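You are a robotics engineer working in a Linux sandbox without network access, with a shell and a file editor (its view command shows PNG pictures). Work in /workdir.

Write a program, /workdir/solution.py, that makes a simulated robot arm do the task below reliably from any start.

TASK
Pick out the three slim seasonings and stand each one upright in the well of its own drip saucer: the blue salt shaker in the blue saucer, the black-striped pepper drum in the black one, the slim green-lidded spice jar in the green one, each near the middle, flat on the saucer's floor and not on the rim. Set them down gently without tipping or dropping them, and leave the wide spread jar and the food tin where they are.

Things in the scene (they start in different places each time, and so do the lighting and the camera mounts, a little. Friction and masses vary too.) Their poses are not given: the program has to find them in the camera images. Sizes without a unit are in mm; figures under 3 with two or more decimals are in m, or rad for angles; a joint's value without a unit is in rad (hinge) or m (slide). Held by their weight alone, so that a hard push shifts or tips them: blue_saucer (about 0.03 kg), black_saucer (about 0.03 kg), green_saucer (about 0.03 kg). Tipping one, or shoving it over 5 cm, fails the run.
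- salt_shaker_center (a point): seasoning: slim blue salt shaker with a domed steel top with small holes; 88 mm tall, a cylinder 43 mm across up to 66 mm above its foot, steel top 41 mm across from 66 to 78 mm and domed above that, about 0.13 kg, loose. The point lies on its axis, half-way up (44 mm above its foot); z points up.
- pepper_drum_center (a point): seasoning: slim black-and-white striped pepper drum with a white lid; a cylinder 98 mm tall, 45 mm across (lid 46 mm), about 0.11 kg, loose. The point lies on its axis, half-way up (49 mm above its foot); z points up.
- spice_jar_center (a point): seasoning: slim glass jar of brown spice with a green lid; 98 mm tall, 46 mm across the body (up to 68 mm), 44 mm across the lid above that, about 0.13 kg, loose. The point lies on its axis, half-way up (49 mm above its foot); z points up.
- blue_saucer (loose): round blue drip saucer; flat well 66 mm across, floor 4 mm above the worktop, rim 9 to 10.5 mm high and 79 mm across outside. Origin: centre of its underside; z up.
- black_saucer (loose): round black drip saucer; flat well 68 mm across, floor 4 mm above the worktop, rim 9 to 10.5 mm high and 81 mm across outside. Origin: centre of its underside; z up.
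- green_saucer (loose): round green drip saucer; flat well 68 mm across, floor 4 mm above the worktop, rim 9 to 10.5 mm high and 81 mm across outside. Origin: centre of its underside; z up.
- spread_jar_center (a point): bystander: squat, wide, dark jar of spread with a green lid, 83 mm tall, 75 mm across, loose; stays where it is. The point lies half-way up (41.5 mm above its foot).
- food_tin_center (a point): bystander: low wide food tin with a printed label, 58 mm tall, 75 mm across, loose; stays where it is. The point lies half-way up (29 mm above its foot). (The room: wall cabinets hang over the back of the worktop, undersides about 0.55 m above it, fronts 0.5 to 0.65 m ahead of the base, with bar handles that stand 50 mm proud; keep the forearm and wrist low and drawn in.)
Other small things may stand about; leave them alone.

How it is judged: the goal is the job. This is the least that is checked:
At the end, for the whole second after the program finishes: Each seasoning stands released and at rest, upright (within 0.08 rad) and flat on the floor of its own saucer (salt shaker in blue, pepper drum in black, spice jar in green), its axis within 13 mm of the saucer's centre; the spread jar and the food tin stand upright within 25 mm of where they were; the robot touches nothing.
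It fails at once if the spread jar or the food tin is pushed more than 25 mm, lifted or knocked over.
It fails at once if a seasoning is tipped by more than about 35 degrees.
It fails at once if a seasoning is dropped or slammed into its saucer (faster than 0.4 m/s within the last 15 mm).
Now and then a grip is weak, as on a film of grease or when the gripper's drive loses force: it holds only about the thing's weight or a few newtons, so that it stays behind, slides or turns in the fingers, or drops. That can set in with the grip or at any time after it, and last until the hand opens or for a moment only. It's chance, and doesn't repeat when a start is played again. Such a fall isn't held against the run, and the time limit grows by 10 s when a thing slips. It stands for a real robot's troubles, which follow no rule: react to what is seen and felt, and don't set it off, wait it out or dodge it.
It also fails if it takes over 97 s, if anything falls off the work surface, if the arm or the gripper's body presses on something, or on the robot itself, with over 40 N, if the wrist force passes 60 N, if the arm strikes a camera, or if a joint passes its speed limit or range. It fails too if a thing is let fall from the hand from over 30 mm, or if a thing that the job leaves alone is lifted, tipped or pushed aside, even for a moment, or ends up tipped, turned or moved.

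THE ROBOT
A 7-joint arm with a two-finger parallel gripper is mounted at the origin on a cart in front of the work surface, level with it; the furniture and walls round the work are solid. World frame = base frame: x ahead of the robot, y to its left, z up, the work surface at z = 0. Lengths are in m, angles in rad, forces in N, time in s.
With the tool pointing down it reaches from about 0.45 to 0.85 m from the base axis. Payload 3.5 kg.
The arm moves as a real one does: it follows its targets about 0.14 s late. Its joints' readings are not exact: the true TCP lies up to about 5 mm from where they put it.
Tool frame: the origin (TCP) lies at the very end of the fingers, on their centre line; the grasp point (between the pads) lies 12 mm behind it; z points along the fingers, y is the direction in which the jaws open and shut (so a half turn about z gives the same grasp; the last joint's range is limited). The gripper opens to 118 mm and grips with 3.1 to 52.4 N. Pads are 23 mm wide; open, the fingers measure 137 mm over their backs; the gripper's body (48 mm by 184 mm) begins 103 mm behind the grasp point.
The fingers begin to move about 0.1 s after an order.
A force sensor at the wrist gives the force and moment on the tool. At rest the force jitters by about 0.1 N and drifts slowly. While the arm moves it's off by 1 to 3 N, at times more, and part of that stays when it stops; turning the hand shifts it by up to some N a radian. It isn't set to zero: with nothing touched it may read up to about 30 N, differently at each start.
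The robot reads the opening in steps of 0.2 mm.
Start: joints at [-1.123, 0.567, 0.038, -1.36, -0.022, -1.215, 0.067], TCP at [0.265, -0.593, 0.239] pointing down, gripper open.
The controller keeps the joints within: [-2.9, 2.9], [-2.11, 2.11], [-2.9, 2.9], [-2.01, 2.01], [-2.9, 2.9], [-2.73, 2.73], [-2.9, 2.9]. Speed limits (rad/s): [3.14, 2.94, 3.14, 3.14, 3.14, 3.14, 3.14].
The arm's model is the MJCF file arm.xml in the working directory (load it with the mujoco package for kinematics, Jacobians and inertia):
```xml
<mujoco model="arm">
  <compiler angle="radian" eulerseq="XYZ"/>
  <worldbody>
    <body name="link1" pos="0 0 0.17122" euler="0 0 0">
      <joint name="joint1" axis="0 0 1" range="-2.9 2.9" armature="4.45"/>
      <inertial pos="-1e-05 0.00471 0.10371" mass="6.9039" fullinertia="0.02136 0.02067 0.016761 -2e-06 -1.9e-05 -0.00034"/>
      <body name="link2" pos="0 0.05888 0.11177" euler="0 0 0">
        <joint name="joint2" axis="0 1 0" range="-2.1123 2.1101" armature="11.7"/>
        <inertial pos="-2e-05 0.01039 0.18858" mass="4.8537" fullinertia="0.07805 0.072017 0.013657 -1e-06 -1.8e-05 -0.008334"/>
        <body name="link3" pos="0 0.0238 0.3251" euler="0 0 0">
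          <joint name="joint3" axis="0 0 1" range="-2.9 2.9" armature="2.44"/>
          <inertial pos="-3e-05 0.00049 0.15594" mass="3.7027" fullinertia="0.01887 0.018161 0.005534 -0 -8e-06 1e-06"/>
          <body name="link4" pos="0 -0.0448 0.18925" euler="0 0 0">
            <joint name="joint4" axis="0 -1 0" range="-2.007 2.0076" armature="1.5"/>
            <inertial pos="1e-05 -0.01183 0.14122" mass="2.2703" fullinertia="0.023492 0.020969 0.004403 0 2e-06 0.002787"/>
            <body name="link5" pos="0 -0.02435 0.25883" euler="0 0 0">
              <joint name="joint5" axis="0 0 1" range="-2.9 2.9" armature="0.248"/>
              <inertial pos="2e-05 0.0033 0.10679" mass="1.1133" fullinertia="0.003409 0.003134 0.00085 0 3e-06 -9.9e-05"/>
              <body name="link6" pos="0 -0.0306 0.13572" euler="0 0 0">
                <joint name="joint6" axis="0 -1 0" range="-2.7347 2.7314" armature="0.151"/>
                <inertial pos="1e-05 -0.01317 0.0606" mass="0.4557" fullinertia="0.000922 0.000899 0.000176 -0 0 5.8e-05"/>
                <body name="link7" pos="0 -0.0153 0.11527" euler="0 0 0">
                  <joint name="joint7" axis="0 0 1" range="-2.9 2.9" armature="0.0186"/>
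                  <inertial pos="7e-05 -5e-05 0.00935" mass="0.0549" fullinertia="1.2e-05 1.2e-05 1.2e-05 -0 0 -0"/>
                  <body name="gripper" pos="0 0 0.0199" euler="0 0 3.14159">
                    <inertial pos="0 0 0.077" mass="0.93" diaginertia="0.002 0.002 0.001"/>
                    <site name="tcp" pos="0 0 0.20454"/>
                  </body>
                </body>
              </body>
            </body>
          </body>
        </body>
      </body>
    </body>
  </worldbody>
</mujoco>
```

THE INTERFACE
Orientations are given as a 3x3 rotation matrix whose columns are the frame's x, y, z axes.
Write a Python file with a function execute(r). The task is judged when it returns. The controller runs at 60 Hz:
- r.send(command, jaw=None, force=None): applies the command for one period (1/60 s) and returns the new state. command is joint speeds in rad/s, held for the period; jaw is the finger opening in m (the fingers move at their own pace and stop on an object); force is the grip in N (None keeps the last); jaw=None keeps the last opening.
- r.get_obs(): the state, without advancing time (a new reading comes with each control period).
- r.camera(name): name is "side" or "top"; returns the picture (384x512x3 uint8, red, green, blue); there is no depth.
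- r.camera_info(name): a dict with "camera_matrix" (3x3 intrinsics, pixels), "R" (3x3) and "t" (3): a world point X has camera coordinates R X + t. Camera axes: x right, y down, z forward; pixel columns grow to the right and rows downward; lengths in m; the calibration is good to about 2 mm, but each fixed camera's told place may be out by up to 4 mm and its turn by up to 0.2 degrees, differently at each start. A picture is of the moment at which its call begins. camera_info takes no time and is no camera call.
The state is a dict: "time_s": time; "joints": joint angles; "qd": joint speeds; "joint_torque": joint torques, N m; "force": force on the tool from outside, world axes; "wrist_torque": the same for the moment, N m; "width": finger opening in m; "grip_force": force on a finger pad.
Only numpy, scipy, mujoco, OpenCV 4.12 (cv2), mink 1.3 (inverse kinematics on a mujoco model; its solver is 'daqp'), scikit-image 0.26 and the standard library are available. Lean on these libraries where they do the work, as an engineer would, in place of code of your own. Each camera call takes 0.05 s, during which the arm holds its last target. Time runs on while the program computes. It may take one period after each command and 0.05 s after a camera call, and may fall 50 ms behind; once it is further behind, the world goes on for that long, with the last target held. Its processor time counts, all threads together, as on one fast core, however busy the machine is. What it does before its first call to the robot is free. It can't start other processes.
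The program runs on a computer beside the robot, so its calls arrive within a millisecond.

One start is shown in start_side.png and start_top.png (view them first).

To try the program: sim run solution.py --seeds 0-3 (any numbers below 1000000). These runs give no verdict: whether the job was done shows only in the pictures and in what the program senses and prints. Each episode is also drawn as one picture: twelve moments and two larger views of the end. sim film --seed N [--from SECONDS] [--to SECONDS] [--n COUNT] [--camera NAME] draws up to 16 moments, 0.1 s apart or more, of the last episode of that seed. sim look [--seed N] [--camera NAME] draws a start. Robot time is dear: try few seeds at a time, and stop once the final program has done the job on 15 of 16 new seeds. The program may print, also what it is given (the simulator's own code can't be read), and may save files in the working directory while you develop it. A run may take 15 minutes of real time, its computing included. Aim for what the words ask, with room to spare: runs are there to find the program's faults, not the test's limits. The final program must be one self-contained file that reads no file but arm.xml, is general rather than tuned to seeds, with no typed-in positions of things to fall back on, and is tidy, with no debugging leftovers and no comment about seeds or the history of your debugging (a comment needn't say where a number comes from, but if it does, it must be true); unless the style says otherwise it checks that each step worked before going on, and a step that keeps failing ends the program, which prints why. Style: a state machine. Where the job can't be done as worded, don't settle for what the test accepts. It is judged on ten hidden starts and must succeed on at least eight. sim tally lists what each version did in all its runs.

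View /workdir/start_side.png

View /workdir/start_top.png

```bash
cd /workdir; ls -la; sim --help; sim run --help; sim look --help; sim film --help; nproc; python -V
```

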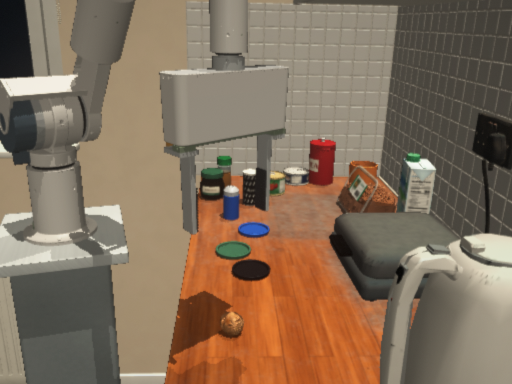

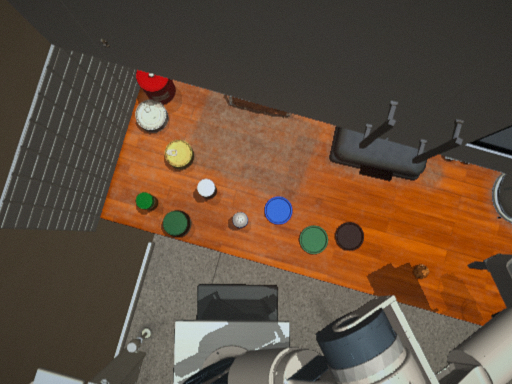

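```text
total 564
drwxr-xr-x  3 agent agent   4096 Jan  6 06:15 .
drwxr-xr-x 23 root  root    4096 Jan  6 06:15 ..
-rw-r--r--  1 agent agent   2404 Jan  1  1970 arm.xml
drwxr-xr-x  2 agent agent   4096 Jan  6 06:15 pics
-rw-r--r--  1 agent agent 233187 Jan  1  1970 start_side.png
-rw-r--r--  1 agent agent 323804 Jan  1  1970 start_top.png
usage: sim [-h] {run,look,film,tally} ...

positional arguments:
  {run,look,film,tally}

options:
  -h, --help            show this help message and exit
usage: sim run [-h] [--seeds SEEDS] [--film] program

positional arguments:
  program

options:
  -h, --help     show this help message and exit
  --seeds SEEDS
  --film
usage: sim look [-h] [--seed SEED] [--camera CAMERA]

options:
  -h, --help       show this help message and exit
  --seed SEED
  --camera CAMERA
usage: sim film [-h] [--seed SEED] [--from START] [--to STOP] [--n N]
                [--camera CAMERA]

options:
  -h, --help       show this help message and exit
  --seed SEED
  --from START
  --to STOP
  --n N
  --camera CAMERA
4
Python 3.13.15
```

```bash
cd /workdir; for s in 1 2; do sim look --seed $s; done; ls pics; cat > grab.py <<'E'
import numpy as np, cv2, pickle, time
def execute(r):
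    d={}
    for n in ("side","top"):
        d[n]=r.camera(n); d[n+"_i"]=r.camera_info(n)
    d['obs']=r.get_obs()
    print(d['side_i'],d['top_i'],d['obs'])
    pickle.dump(d,open("data/%d.pkl"%(time.time()*1000),"wb"))
E
mkdir -p data; time sim run grab.py --seeds 0-1; ls data
```

```text
picture: /workdir/pics/look_1.png
picture: /workdir/pics/look_2.png
look_1.png
look_2.png
seed 0: ran (1.4 s)
  peaks (forces smoothed over 0.04 s; joint_speed as a share of its limit): {'wrist_N': 0.02, 'joint_speed': 0.0}
  printed:
    {'camera_matrix': array([[494.99135904,   0.        , 250.33583114],
           [  0.        , 494.99135904, 195.25740192],
           [  0.        ,   0.        ,   1.        ]]), 'R': array([[ 0.93993311, -0.3407351 , -0.02062389],
           [-0.12657992, -0.29179201, -0.94806906],
           [ 0.31702252,  0.89373207, -0.31739519]]), 't': array([-0.47054507,  0.10576726,  1.22628574])} {'camera_matrix': array([[486.50481816,   0.        , 255.63546177],
           [  0.        , 486.50481816, 196.18126695],
           [  0.        ,   0.        ,   1.        ]]), 'R': array([[ 0.00410758, -0.99999013,  0.00169598],
           [-0.99787098, -0.00420925, -0.06508287],
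           [ 0.06508937, -0.00142503, -0.99787842]]), 't': array([-0.02976285,  0.50046176,  1.34263812])} {'time_s': 0.1, 'joints': array([-1.12320121,  0.56744552,  0.03860376, -1.36060889, -0.0220179 ,
           -1.21529914,  0.06700031]), 'qd': array([ 7.17226181e-05,  7.26825774e-05, -9.76513734e-05,  1.20054533e-03,
           -4.90868189e-04, -6.83969404e-04, -2.55028345e-04]), 'joint_torque': array([ 5.27405207e-03, -3.93556250e+01, -1.65829876e+00,  1.18112739e+01,
           -5.48581941e-01, -1.87530392e-02,  1.75194307e-02]), 'force': array([  3.30257613,   6.28535626, -10.63619044]), 'wrist_torque': array([ 0.1924335 , -0.01028954,  0.06759682]), 'grip_force': 0.0, 'width': 0.117872}
seed 1: ran (1.4 s)
  peaks (forces smoothed over 0.04 s; joint_speed as a share of its limit): {'wrist_N': 0.02, 'joint_speed': 0.0}
  printed:
    {'camera_matrix': array([[494.99135904,   0.        , 250.33583114],
           [  0.        , 494.99135904, 195.25740192],
           [  0.        ,   0.        ,   1.        ]]), 'R': array([[ 0.94464635, -0.32794973, -0.0096042 ],
           [-0.12292213, -0.32662812, -0.93712551],
           [ 0.30419306,  0.88643277, -0.34886034]]), 't': array([-0.47511048,  0.08295356,  1.23136602])} {'camera_matrix': array([[486.50481816,   0.        , 255.63546177],
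           [  0.        , 486.50481816, 196.18126695],
           [  0.        ,   0.        ,   1.        ]]), 'R': array([[-0.01938027, -0.99978718,  0.00707127],
           [-0.99899816,  0.01907866, -0.04048074],
           [ 0.04033721, -0.00784871, -0.9991553 ]]), 't': array([-0.03883381,  0.47011021,  1.35135229])} {'time_s': 0.1, 'joints': array([-1.12319893,  0.56744565,  0.03860807, -1.36061079, -0.02201582,
           -1.21530312,  0.06699961]), 'qd': array([ 2.29485378e-04,  3.78236369e-04,  1.44807801e-04,  1.65584095e-06,
            3.47994081e-04, -4.22551657e-04, -3.99570736e-04]), 'joint_torque': array([ 7.91111993e-03, -3.93349709e+01, -1.65482133e+00,  1.18328627e+01,
           -5.35928400e-01, -1.55141403e-02,  1.16613495e-02]), 'force': array([ 1.11064386, -6.09791497, -2.70937776]), 'wrist_torque': array([ 0.0053898 ,  0.00863179, -0.00882544]), 'grip_force': 0.0, 'width': 0.117872}
2 run
1799216183139.pkl
1799216185176.pkl

real	0m9.710s
user	0m0.036s
sys	0m0.008s
```

View /workdir/pics/look_1.png

View /workdir/pics/look_2.png

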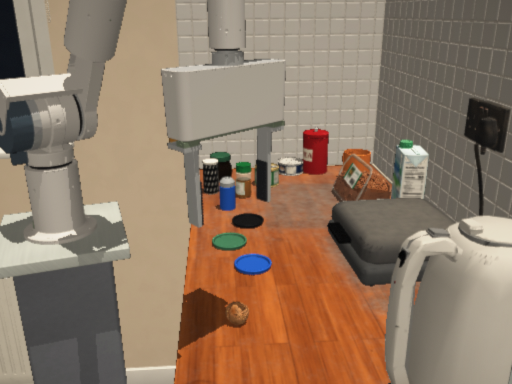

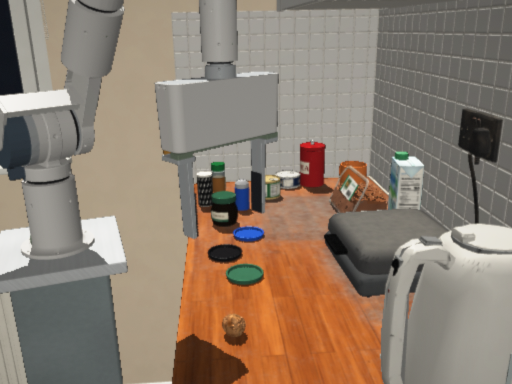

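```bash
cd /workdir; sed -i '/print/d' grab.py; sim run grab.py --seeds 2-15 >/dev/null; i=0; for f in $(ls data/1*.pkl); do mv $f data/s$i.pkl; i=$((i+1)); done; ls data
cat > mont.py <<'E'
import pickle,cv2,numpy as np
D=[pickle.load(open(f'data/s{i}.pkl','rb')) for i in range(16)]
def rect(d,z=0.0):
    c=d['top_i'];xs=np.arange(0.8,0.2,-0.002);ys=np.arange(0.55,-0.45,-0.002)
    X,Y=np.meshgrid(xs,ys,indexing='ij');P=np.stack([X,Y,X*0+z],-1)@c['R'].T+c['t'];p=P@c['camera_matrix'].T
    return cv2.remap(d['top'],(p[...,0]/p[...,2]).astype('f'),(p[...,1]/p[...,2]).astype('f'),cv2.INTER_LINEAR)
T=[rect(d) for d in D]
cv2.imwrite('pics/m.png',np.vstack([np.hstack(T[i*4:i*4+4]) for i in range(4)])[...,::-1])
for d in D: print(*[np.round(-d[n]['R'].T@d[n]['t'],3) for n in('top_i','side_i')])
d=D[0]
cv2.imwrite('pics/z.png',np.vstack([cv2.resize(d['top'][90:280,90:390],None,fx=4,fy=4,interpolation=cv2.INTER_CUBIC),cv2.resize(d['side'][130:290,150:350],None,fx=6,fy=6,interpolation=cv2.INTER_CUBIC)])[...,::-1])
E
python mont.py
```

View /workdir/pics/m.png

View /workdir/pics/z.png

```text
s0.pkl
s1.pkl
s10.pkl
s11.pkl
s12.pkl
s13.pkl
s14.pkl
s15.pkl
s2.pkl
s3.pkl
s4.pkl
s5.pkl
s6.pkl
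s7.pkl
s8.pkl
s9.pkl
[ 0.414 -0.037  1.37 ] [ 0.084 -1.22   0.503]
[ 0.412 -0.026  1.372] [ 0.067 -1.225  0.48 ]
[ 0.399 -0.044  1.396] [ 0.089 -1.227  0.497]
[ 0.414 -0.044  1.391] [ 0.067 -1.23   0.494]
[ 0.39  -0.038  1.396] [ 0.096 -1.23   0.488]
[ 0.416 -0.039  1.367] [ 0.074 -1.218  0.503]
[ 0.399 -0.057  1.396] [ 0.071 -1.232  0.502]
[ 0.416 -0.027  1.366] [ 0.069 -1.246  0.473]
[ 0.389 -0.031  1.386] [ 0.096 -1.216  0.495]
[ 0.386 -0.044  1.392] [ 0.086 -1.246  0.487]
[ 0.402 -0.041  1.399] [ 0.082 -1.207  0.478]
[ 0.392 -0.04   1.367] [ 0.071 -1.228  0.483]
[ 0.396 -0.046  1.399] [ 0.091 -1.238  0.498]
[ 0.39  -0.044  1.366] [ 0.1   -1.211  0.484]
[ 0.414 -0.053  1.374] [ 0.094 -1.243  0.482]
[ 0.392 -0.053  1.365] [ 0.1   -1.243  0.497]
```

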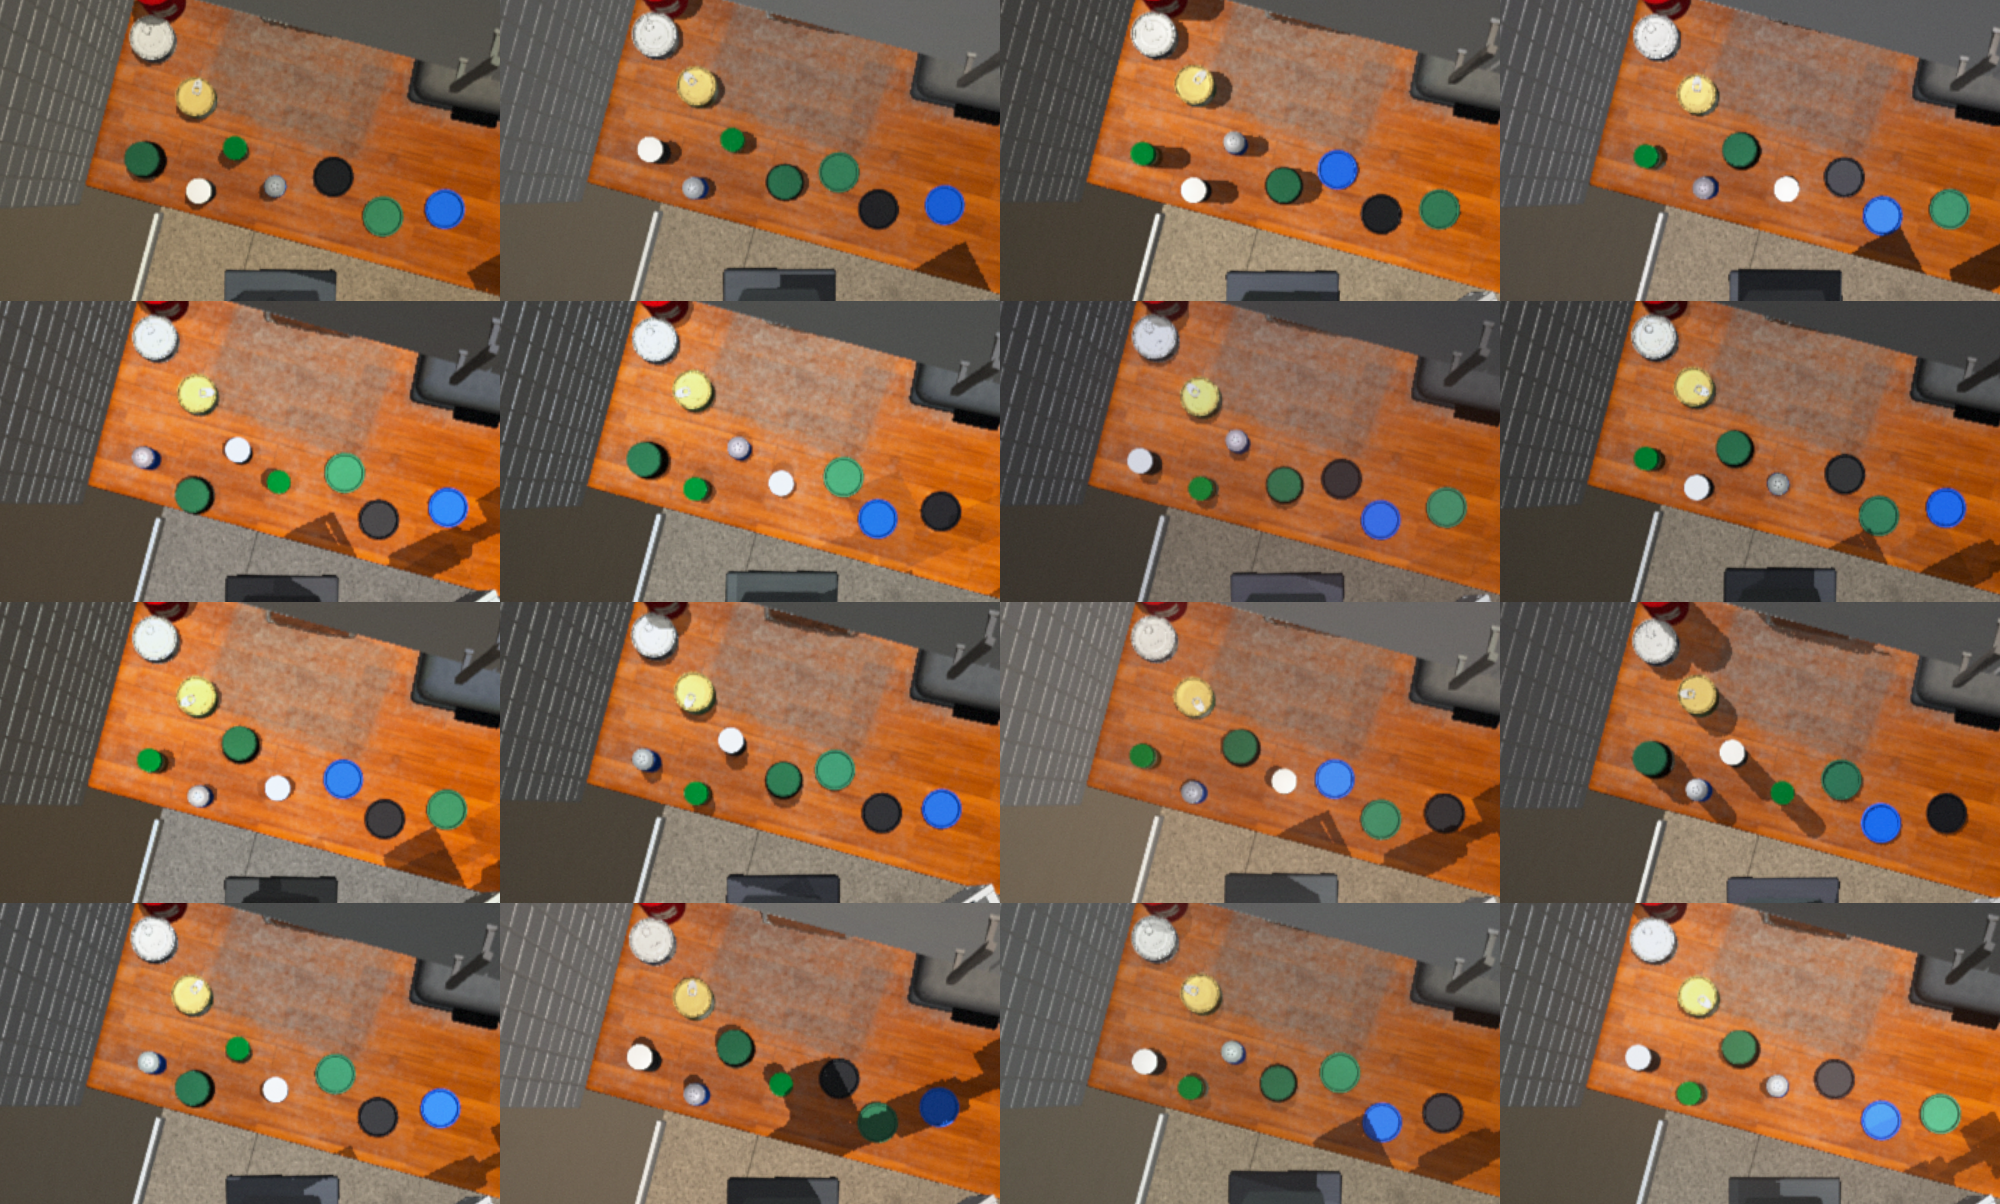

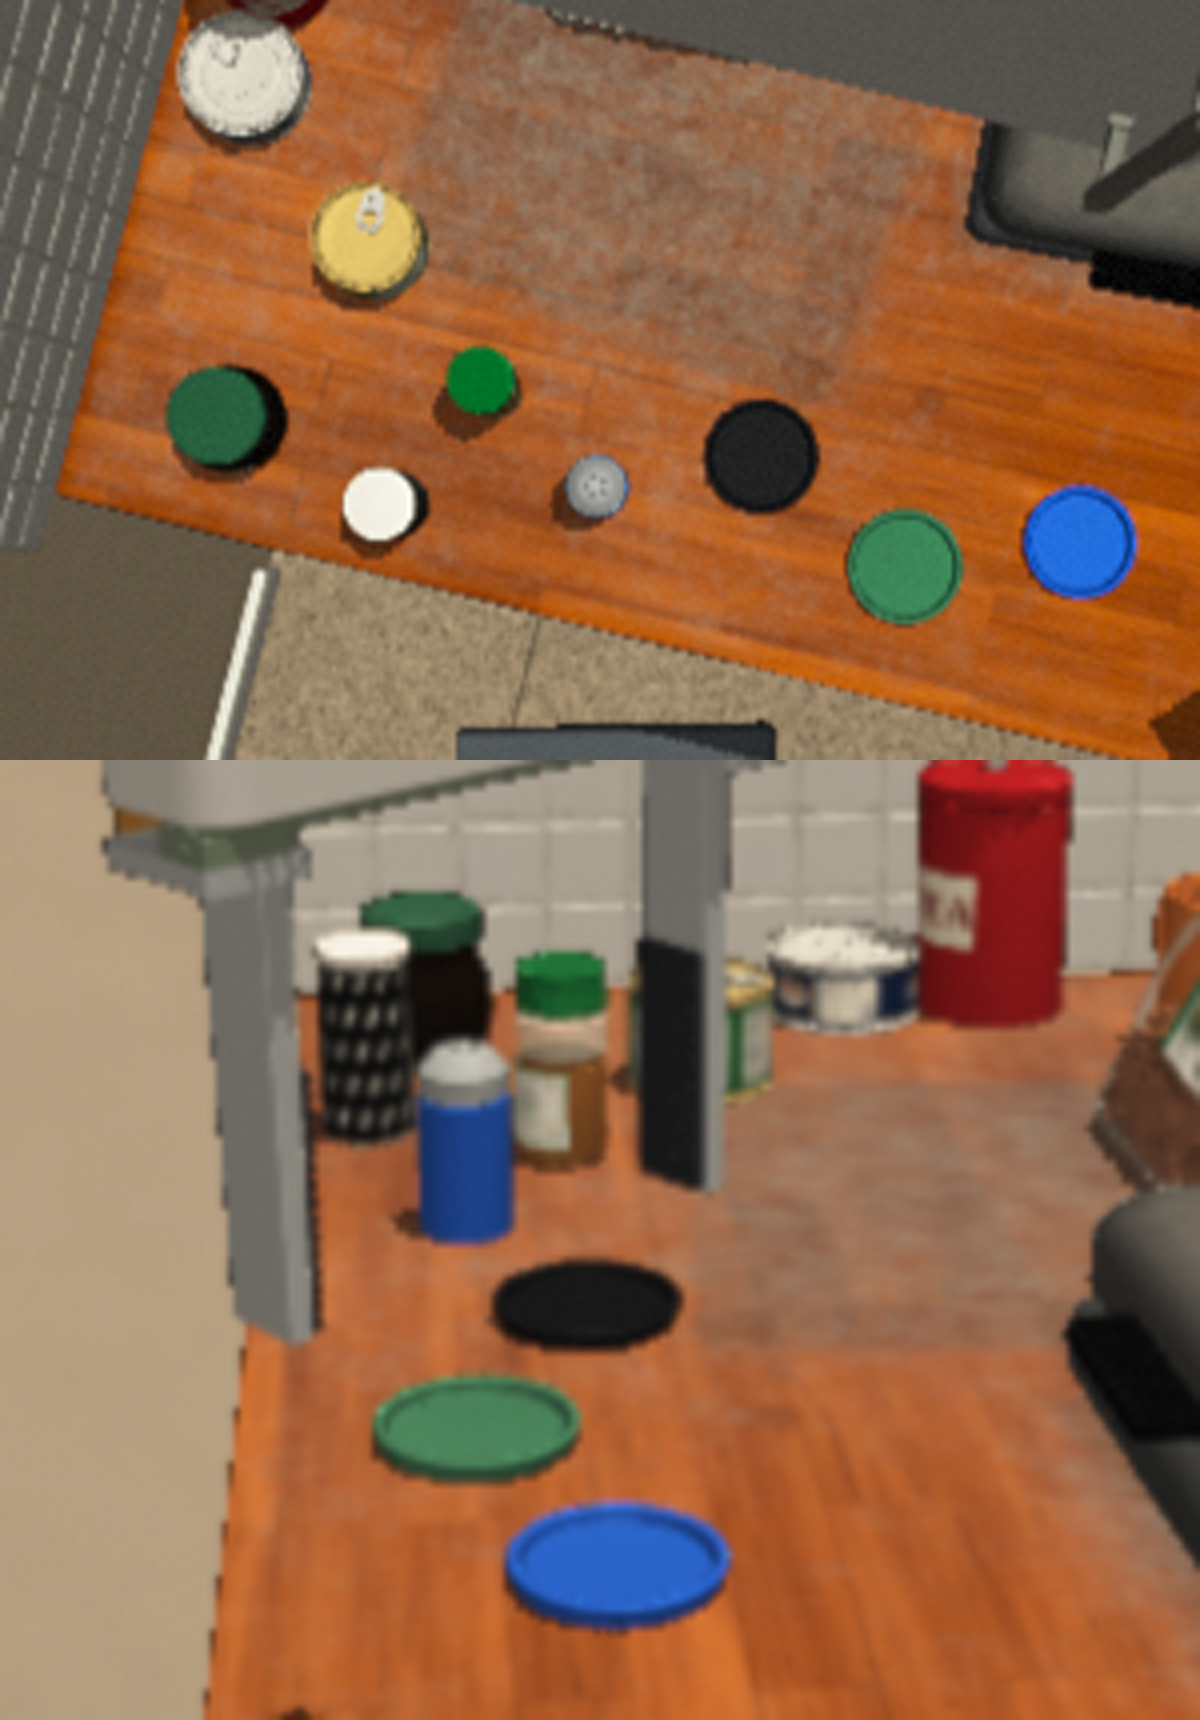

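```bash
cd /workdir; cat > kin.py <<'E'
import mujoco,mink,numpy as np,pickle,cv2
from scipy.spatial.transform import Rotation as Ro
np.set_printoptions(precision=3,suppress=True,linewidth=150)
m=mujoco.MjModel.from_xml_path('arm.xml');q0=np.array([-1.123,0.567,0.038,-1.36,-0.022,-1.215,0.067])
c=mink.Configuration(m,q0);print(c.get_transform_frame_to_world('tcp','site').as_matrix())
def R(psi,t): return (Ro.from_euler('z',psi)*Ro.from_euler('y',np.pi+t)).as_matrix()
for t in(0,18,22):
 for p in [(.49,.25,.04),(.41,.15,.04),(.51,.08,.13),(.41,0,.04),(.54,-.12,.06),(.36,-.2,.04),(.385,-.335,.04),(.385,-.335,.14),(.16,-.44,.17)]:
  c.update(q0);ft=mink.FrameTask('tcp','site',1,1);pt=mink.PostureTask(m,[0,0,.05,0,0,0,0]);pt.set_target(q0*0)
  ft.set_target(mink.SE3.from_rotation_and_translation(mink.SO3.from_matrix(R(np.radians(-28),np.radians(t))),np.array(p)))
  for i in range(300): c.integrate_inplace(mink.solve_ik(c,[ft,pt],.02,'daqp',1e-3,limits=[mink.ConfigurationLimit(m),mink.VelocityLimit(m,{f'joint{i}':2 for i in range(1,8)})]),.02)
  print(t,p,c.q,np.linalg.norm(ft.compute_error(c)).round(4),c.data.xpos[4],c.data.xpos[6])
def bp(ci,uv,z):
  o=-ci['R'].T@ci['t'];d=ci['R'].T@np.linalg.solve(ci['camera_matrix'],[*uv,1]);return o+d*(z-o[2])/d[2]
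d=pickle.load(open('data/s0.pkl','rb'));cv2.imwrite('pics/z.png',cv2.resize(d['top'],None,fx=3,fy=3,interpolation=cv2.INTER_CUBIC)[...,::-1])
E
python kin.py
```

View /workdir/pics/z.png

```text
[[ 0.408 -0.913 -0.     0.265]
 [-0.913 -0.408 -0.    -0.593]
 [ 0.     0.    -1.     0.238]
 [ 0.     0.     0.     1.   ]]
0 (0.49, 0.25, 0.04) [ 1.021  1.55  -1.598 -1.729  1.563 -1.601  2.9  ] 0.0659 [0.197 0.482 0.338] [0.475 0.202 0.372]
0 (0.41, 0.15, 0.04) [ 1.013  1.096 -1.13  -1.94   1.233 -1.027  2.9  ] 0.0194 [0.179 0.406 0.554] [0.415 0.146 0.369]
0 (0.51, 0.08, 0.13) [ 0.802  1.099 -1.289 -1.663  1.111 -1.279  2.9  ] 0.0162 [0.255 0.364 0.555] [0.515 0.079 0.462]
0 (0.41, 0, 0.04) [-0.292  0.553  0.25  -2.007  2.9    0.633  0.609] 0.0821 [ 0.279 -0.043  0.715] [ 0.497 -0.012  0.387]
0 (0.54, -0.12, 0.06) [-0.517  0.606  0.279 -1.847  2.9    0.722  0.386] 0.0016 [ 0.283 -0.115  0.699] [ 0.539 -0.135  0.399]
0 (0.36, -0.2, 0.04) [-0.031  0.702 -0.59  -2.007  0.654 -0.633  2.57 ] 0.0179 [0.314 0.036 0.692] [ 0.39  -0.202  0.381]
0 (0.385, -0.335, 0.04) [-0.597  0.616 -0.079 -1.931  0.082 -0.597  2.9  ] 0.0006 [ 0.265 -0.134  0.705] [ 0.395 -0.324  0.38 ]
0 (0.385, -0.335, 0.14) [-0.562  0.469 -0.128 -1.847  0.079 -0.83   2.9  ] 0.0015 [ 0.213 -0.089  0.744] [ 0.394 -0.325  0.48 ]
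0 (0.16, -0.44, 0.17) [-1.153  0.336  0.    -1.951  0.    -0.855  2.477] 0.0 [ 0.103 -0.139  0.769] [ 0.174 -0.434  0.51 ]
18 (0.49, 0.25, 0.04) [-0.159  0.789  0.628 -1.73   2.9    0.962  1.011] 0.0034 [ 0.386 -0.015  0.627] [0.59  0.188 0.357]
18 (0.41, 0.15, 0.04) [-0.348  0.675  0.628 -2.007  2.9    0.828  0.891] 0.0091 [ 0.337 -0.073  0.668] [0.516 0.088 0.356]
18 (0.51, 0.08, 0.13) [ 0.606  1.196 -1.271 -1.442  1.079 -1.65   2.9  ] 0.0161 [0.341 0.321 0.511] [0.604 0.031 0.446]
18 (0.41, 0, 0.04) [-0.569  0.645  0.509 -2.007  2.9    0.871  0.568] 0.0101 [ 0.299 -0.139  0.681] [ 0.513 -0.066  0.358]
18 (0.54, -0.12, 0.06) [-0.609  0.778  0.424 -1.572  2.9    1.165  0.369] 0.0021 [ 0.331 -0.18   0.636] [ 0.631 -0.185  0.38 ]
18 (0.36, -0.2, 0.04) [-0.204  0.738 -0.358 -1.857  0.293 -0.922  2.9  ] 0.0027 [ 0.336 -0.028  0.674] [ 0.461 -0.239  0.361]
18 (0.385, -0.335, 0.04) [-0.504  0.799 -0.198 -1.625  0.102 -1.041  2.9  ] 0.0014 [ 0.336 -0.141  0.648] [ 0.487 -0.374  0.362]
18 (0.385, -0.335, 0.14) [-0.485  0.673 -0.23  -1.557  0.087 -1.236  2.9  ] 0.002 [ 0.295 -0.111  0.691] [ 0.487 -0.374  0.462]
18 (0.16, -0.44, 0.17) [-1.037  0.486  0.    -1.774 -0.177 -1.158  2.687] 0.0 [ 0.155 -0.187  0.738] [ 0.265 -0.48   0.491]
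22 (0.49, 0.25, 0.04) [-0.208  0.837  0.686 -1.693  2.9    1.028  1.004] 0.0036 [ 0.402 -0.036  0.606] [0.61  0.177 0.347]
22 (0.41, 0.15, 0.04) [-0.405  0.717  0.684 -1.99   2.9    0.884  0.886] 0.0051 [ 0.349 -0.097  0.652] [0.528 0.076 0.346]
22 (0.51, 0.08, 0.13) [ 0.567  1.221 -1.266 -1.394  1.077 -1.726  2.9  ] 0.0163 [0.358 0.31  0.499] [0.623 0.02  0.438]
22 (0.41, 0, 0.04) [-0.606  0.681  0.548 -1.984  2.9    0.936  0.569] 0.0041 [ 0.306 -0.158  0.668] [ 0.523 -0.076  0.349]
22 (0.54, -0.12, 0.06) [-0.616  0.823  0.444 -1.507  2.9    1.259  0.368] 0.0021 [ 0.343 -0.191  0.619] [ 0.65  -0.195  0.372]
22 (0.36, -0.2, 0.04) [-0.204  0.782 -0.37  -1.798  0.291 -1.013  2.9  ] 0.0026 [ 0.352 -0.031  0.659] [ 0.481 -0.25   0.353]
22 (0.385, -0.335, 0.04) [-0.493  0.845 -0.215 -1.557  0.104 -1.134  2.9  ] 0.0014 [ 0.352 -0.145  0.632] [ 0.507 -0.384  0.353]
22 (0.385, -0.335, 0.14) [-0.479  0.721 -0.241 -1.495  0.086 -1.321  2.9  ] 0.002 [ 0.312 -0.118  0.677] [ 0.506 -0.385  0.453]
22 (0.16, -0.44, 0.17) [-1.017  0.524 -0.    -1.734 -0.202 -1.226  2.715] 0.0 [ 0.168 -0.199  0.728] [ 0.284 -0.49   0.483]
```

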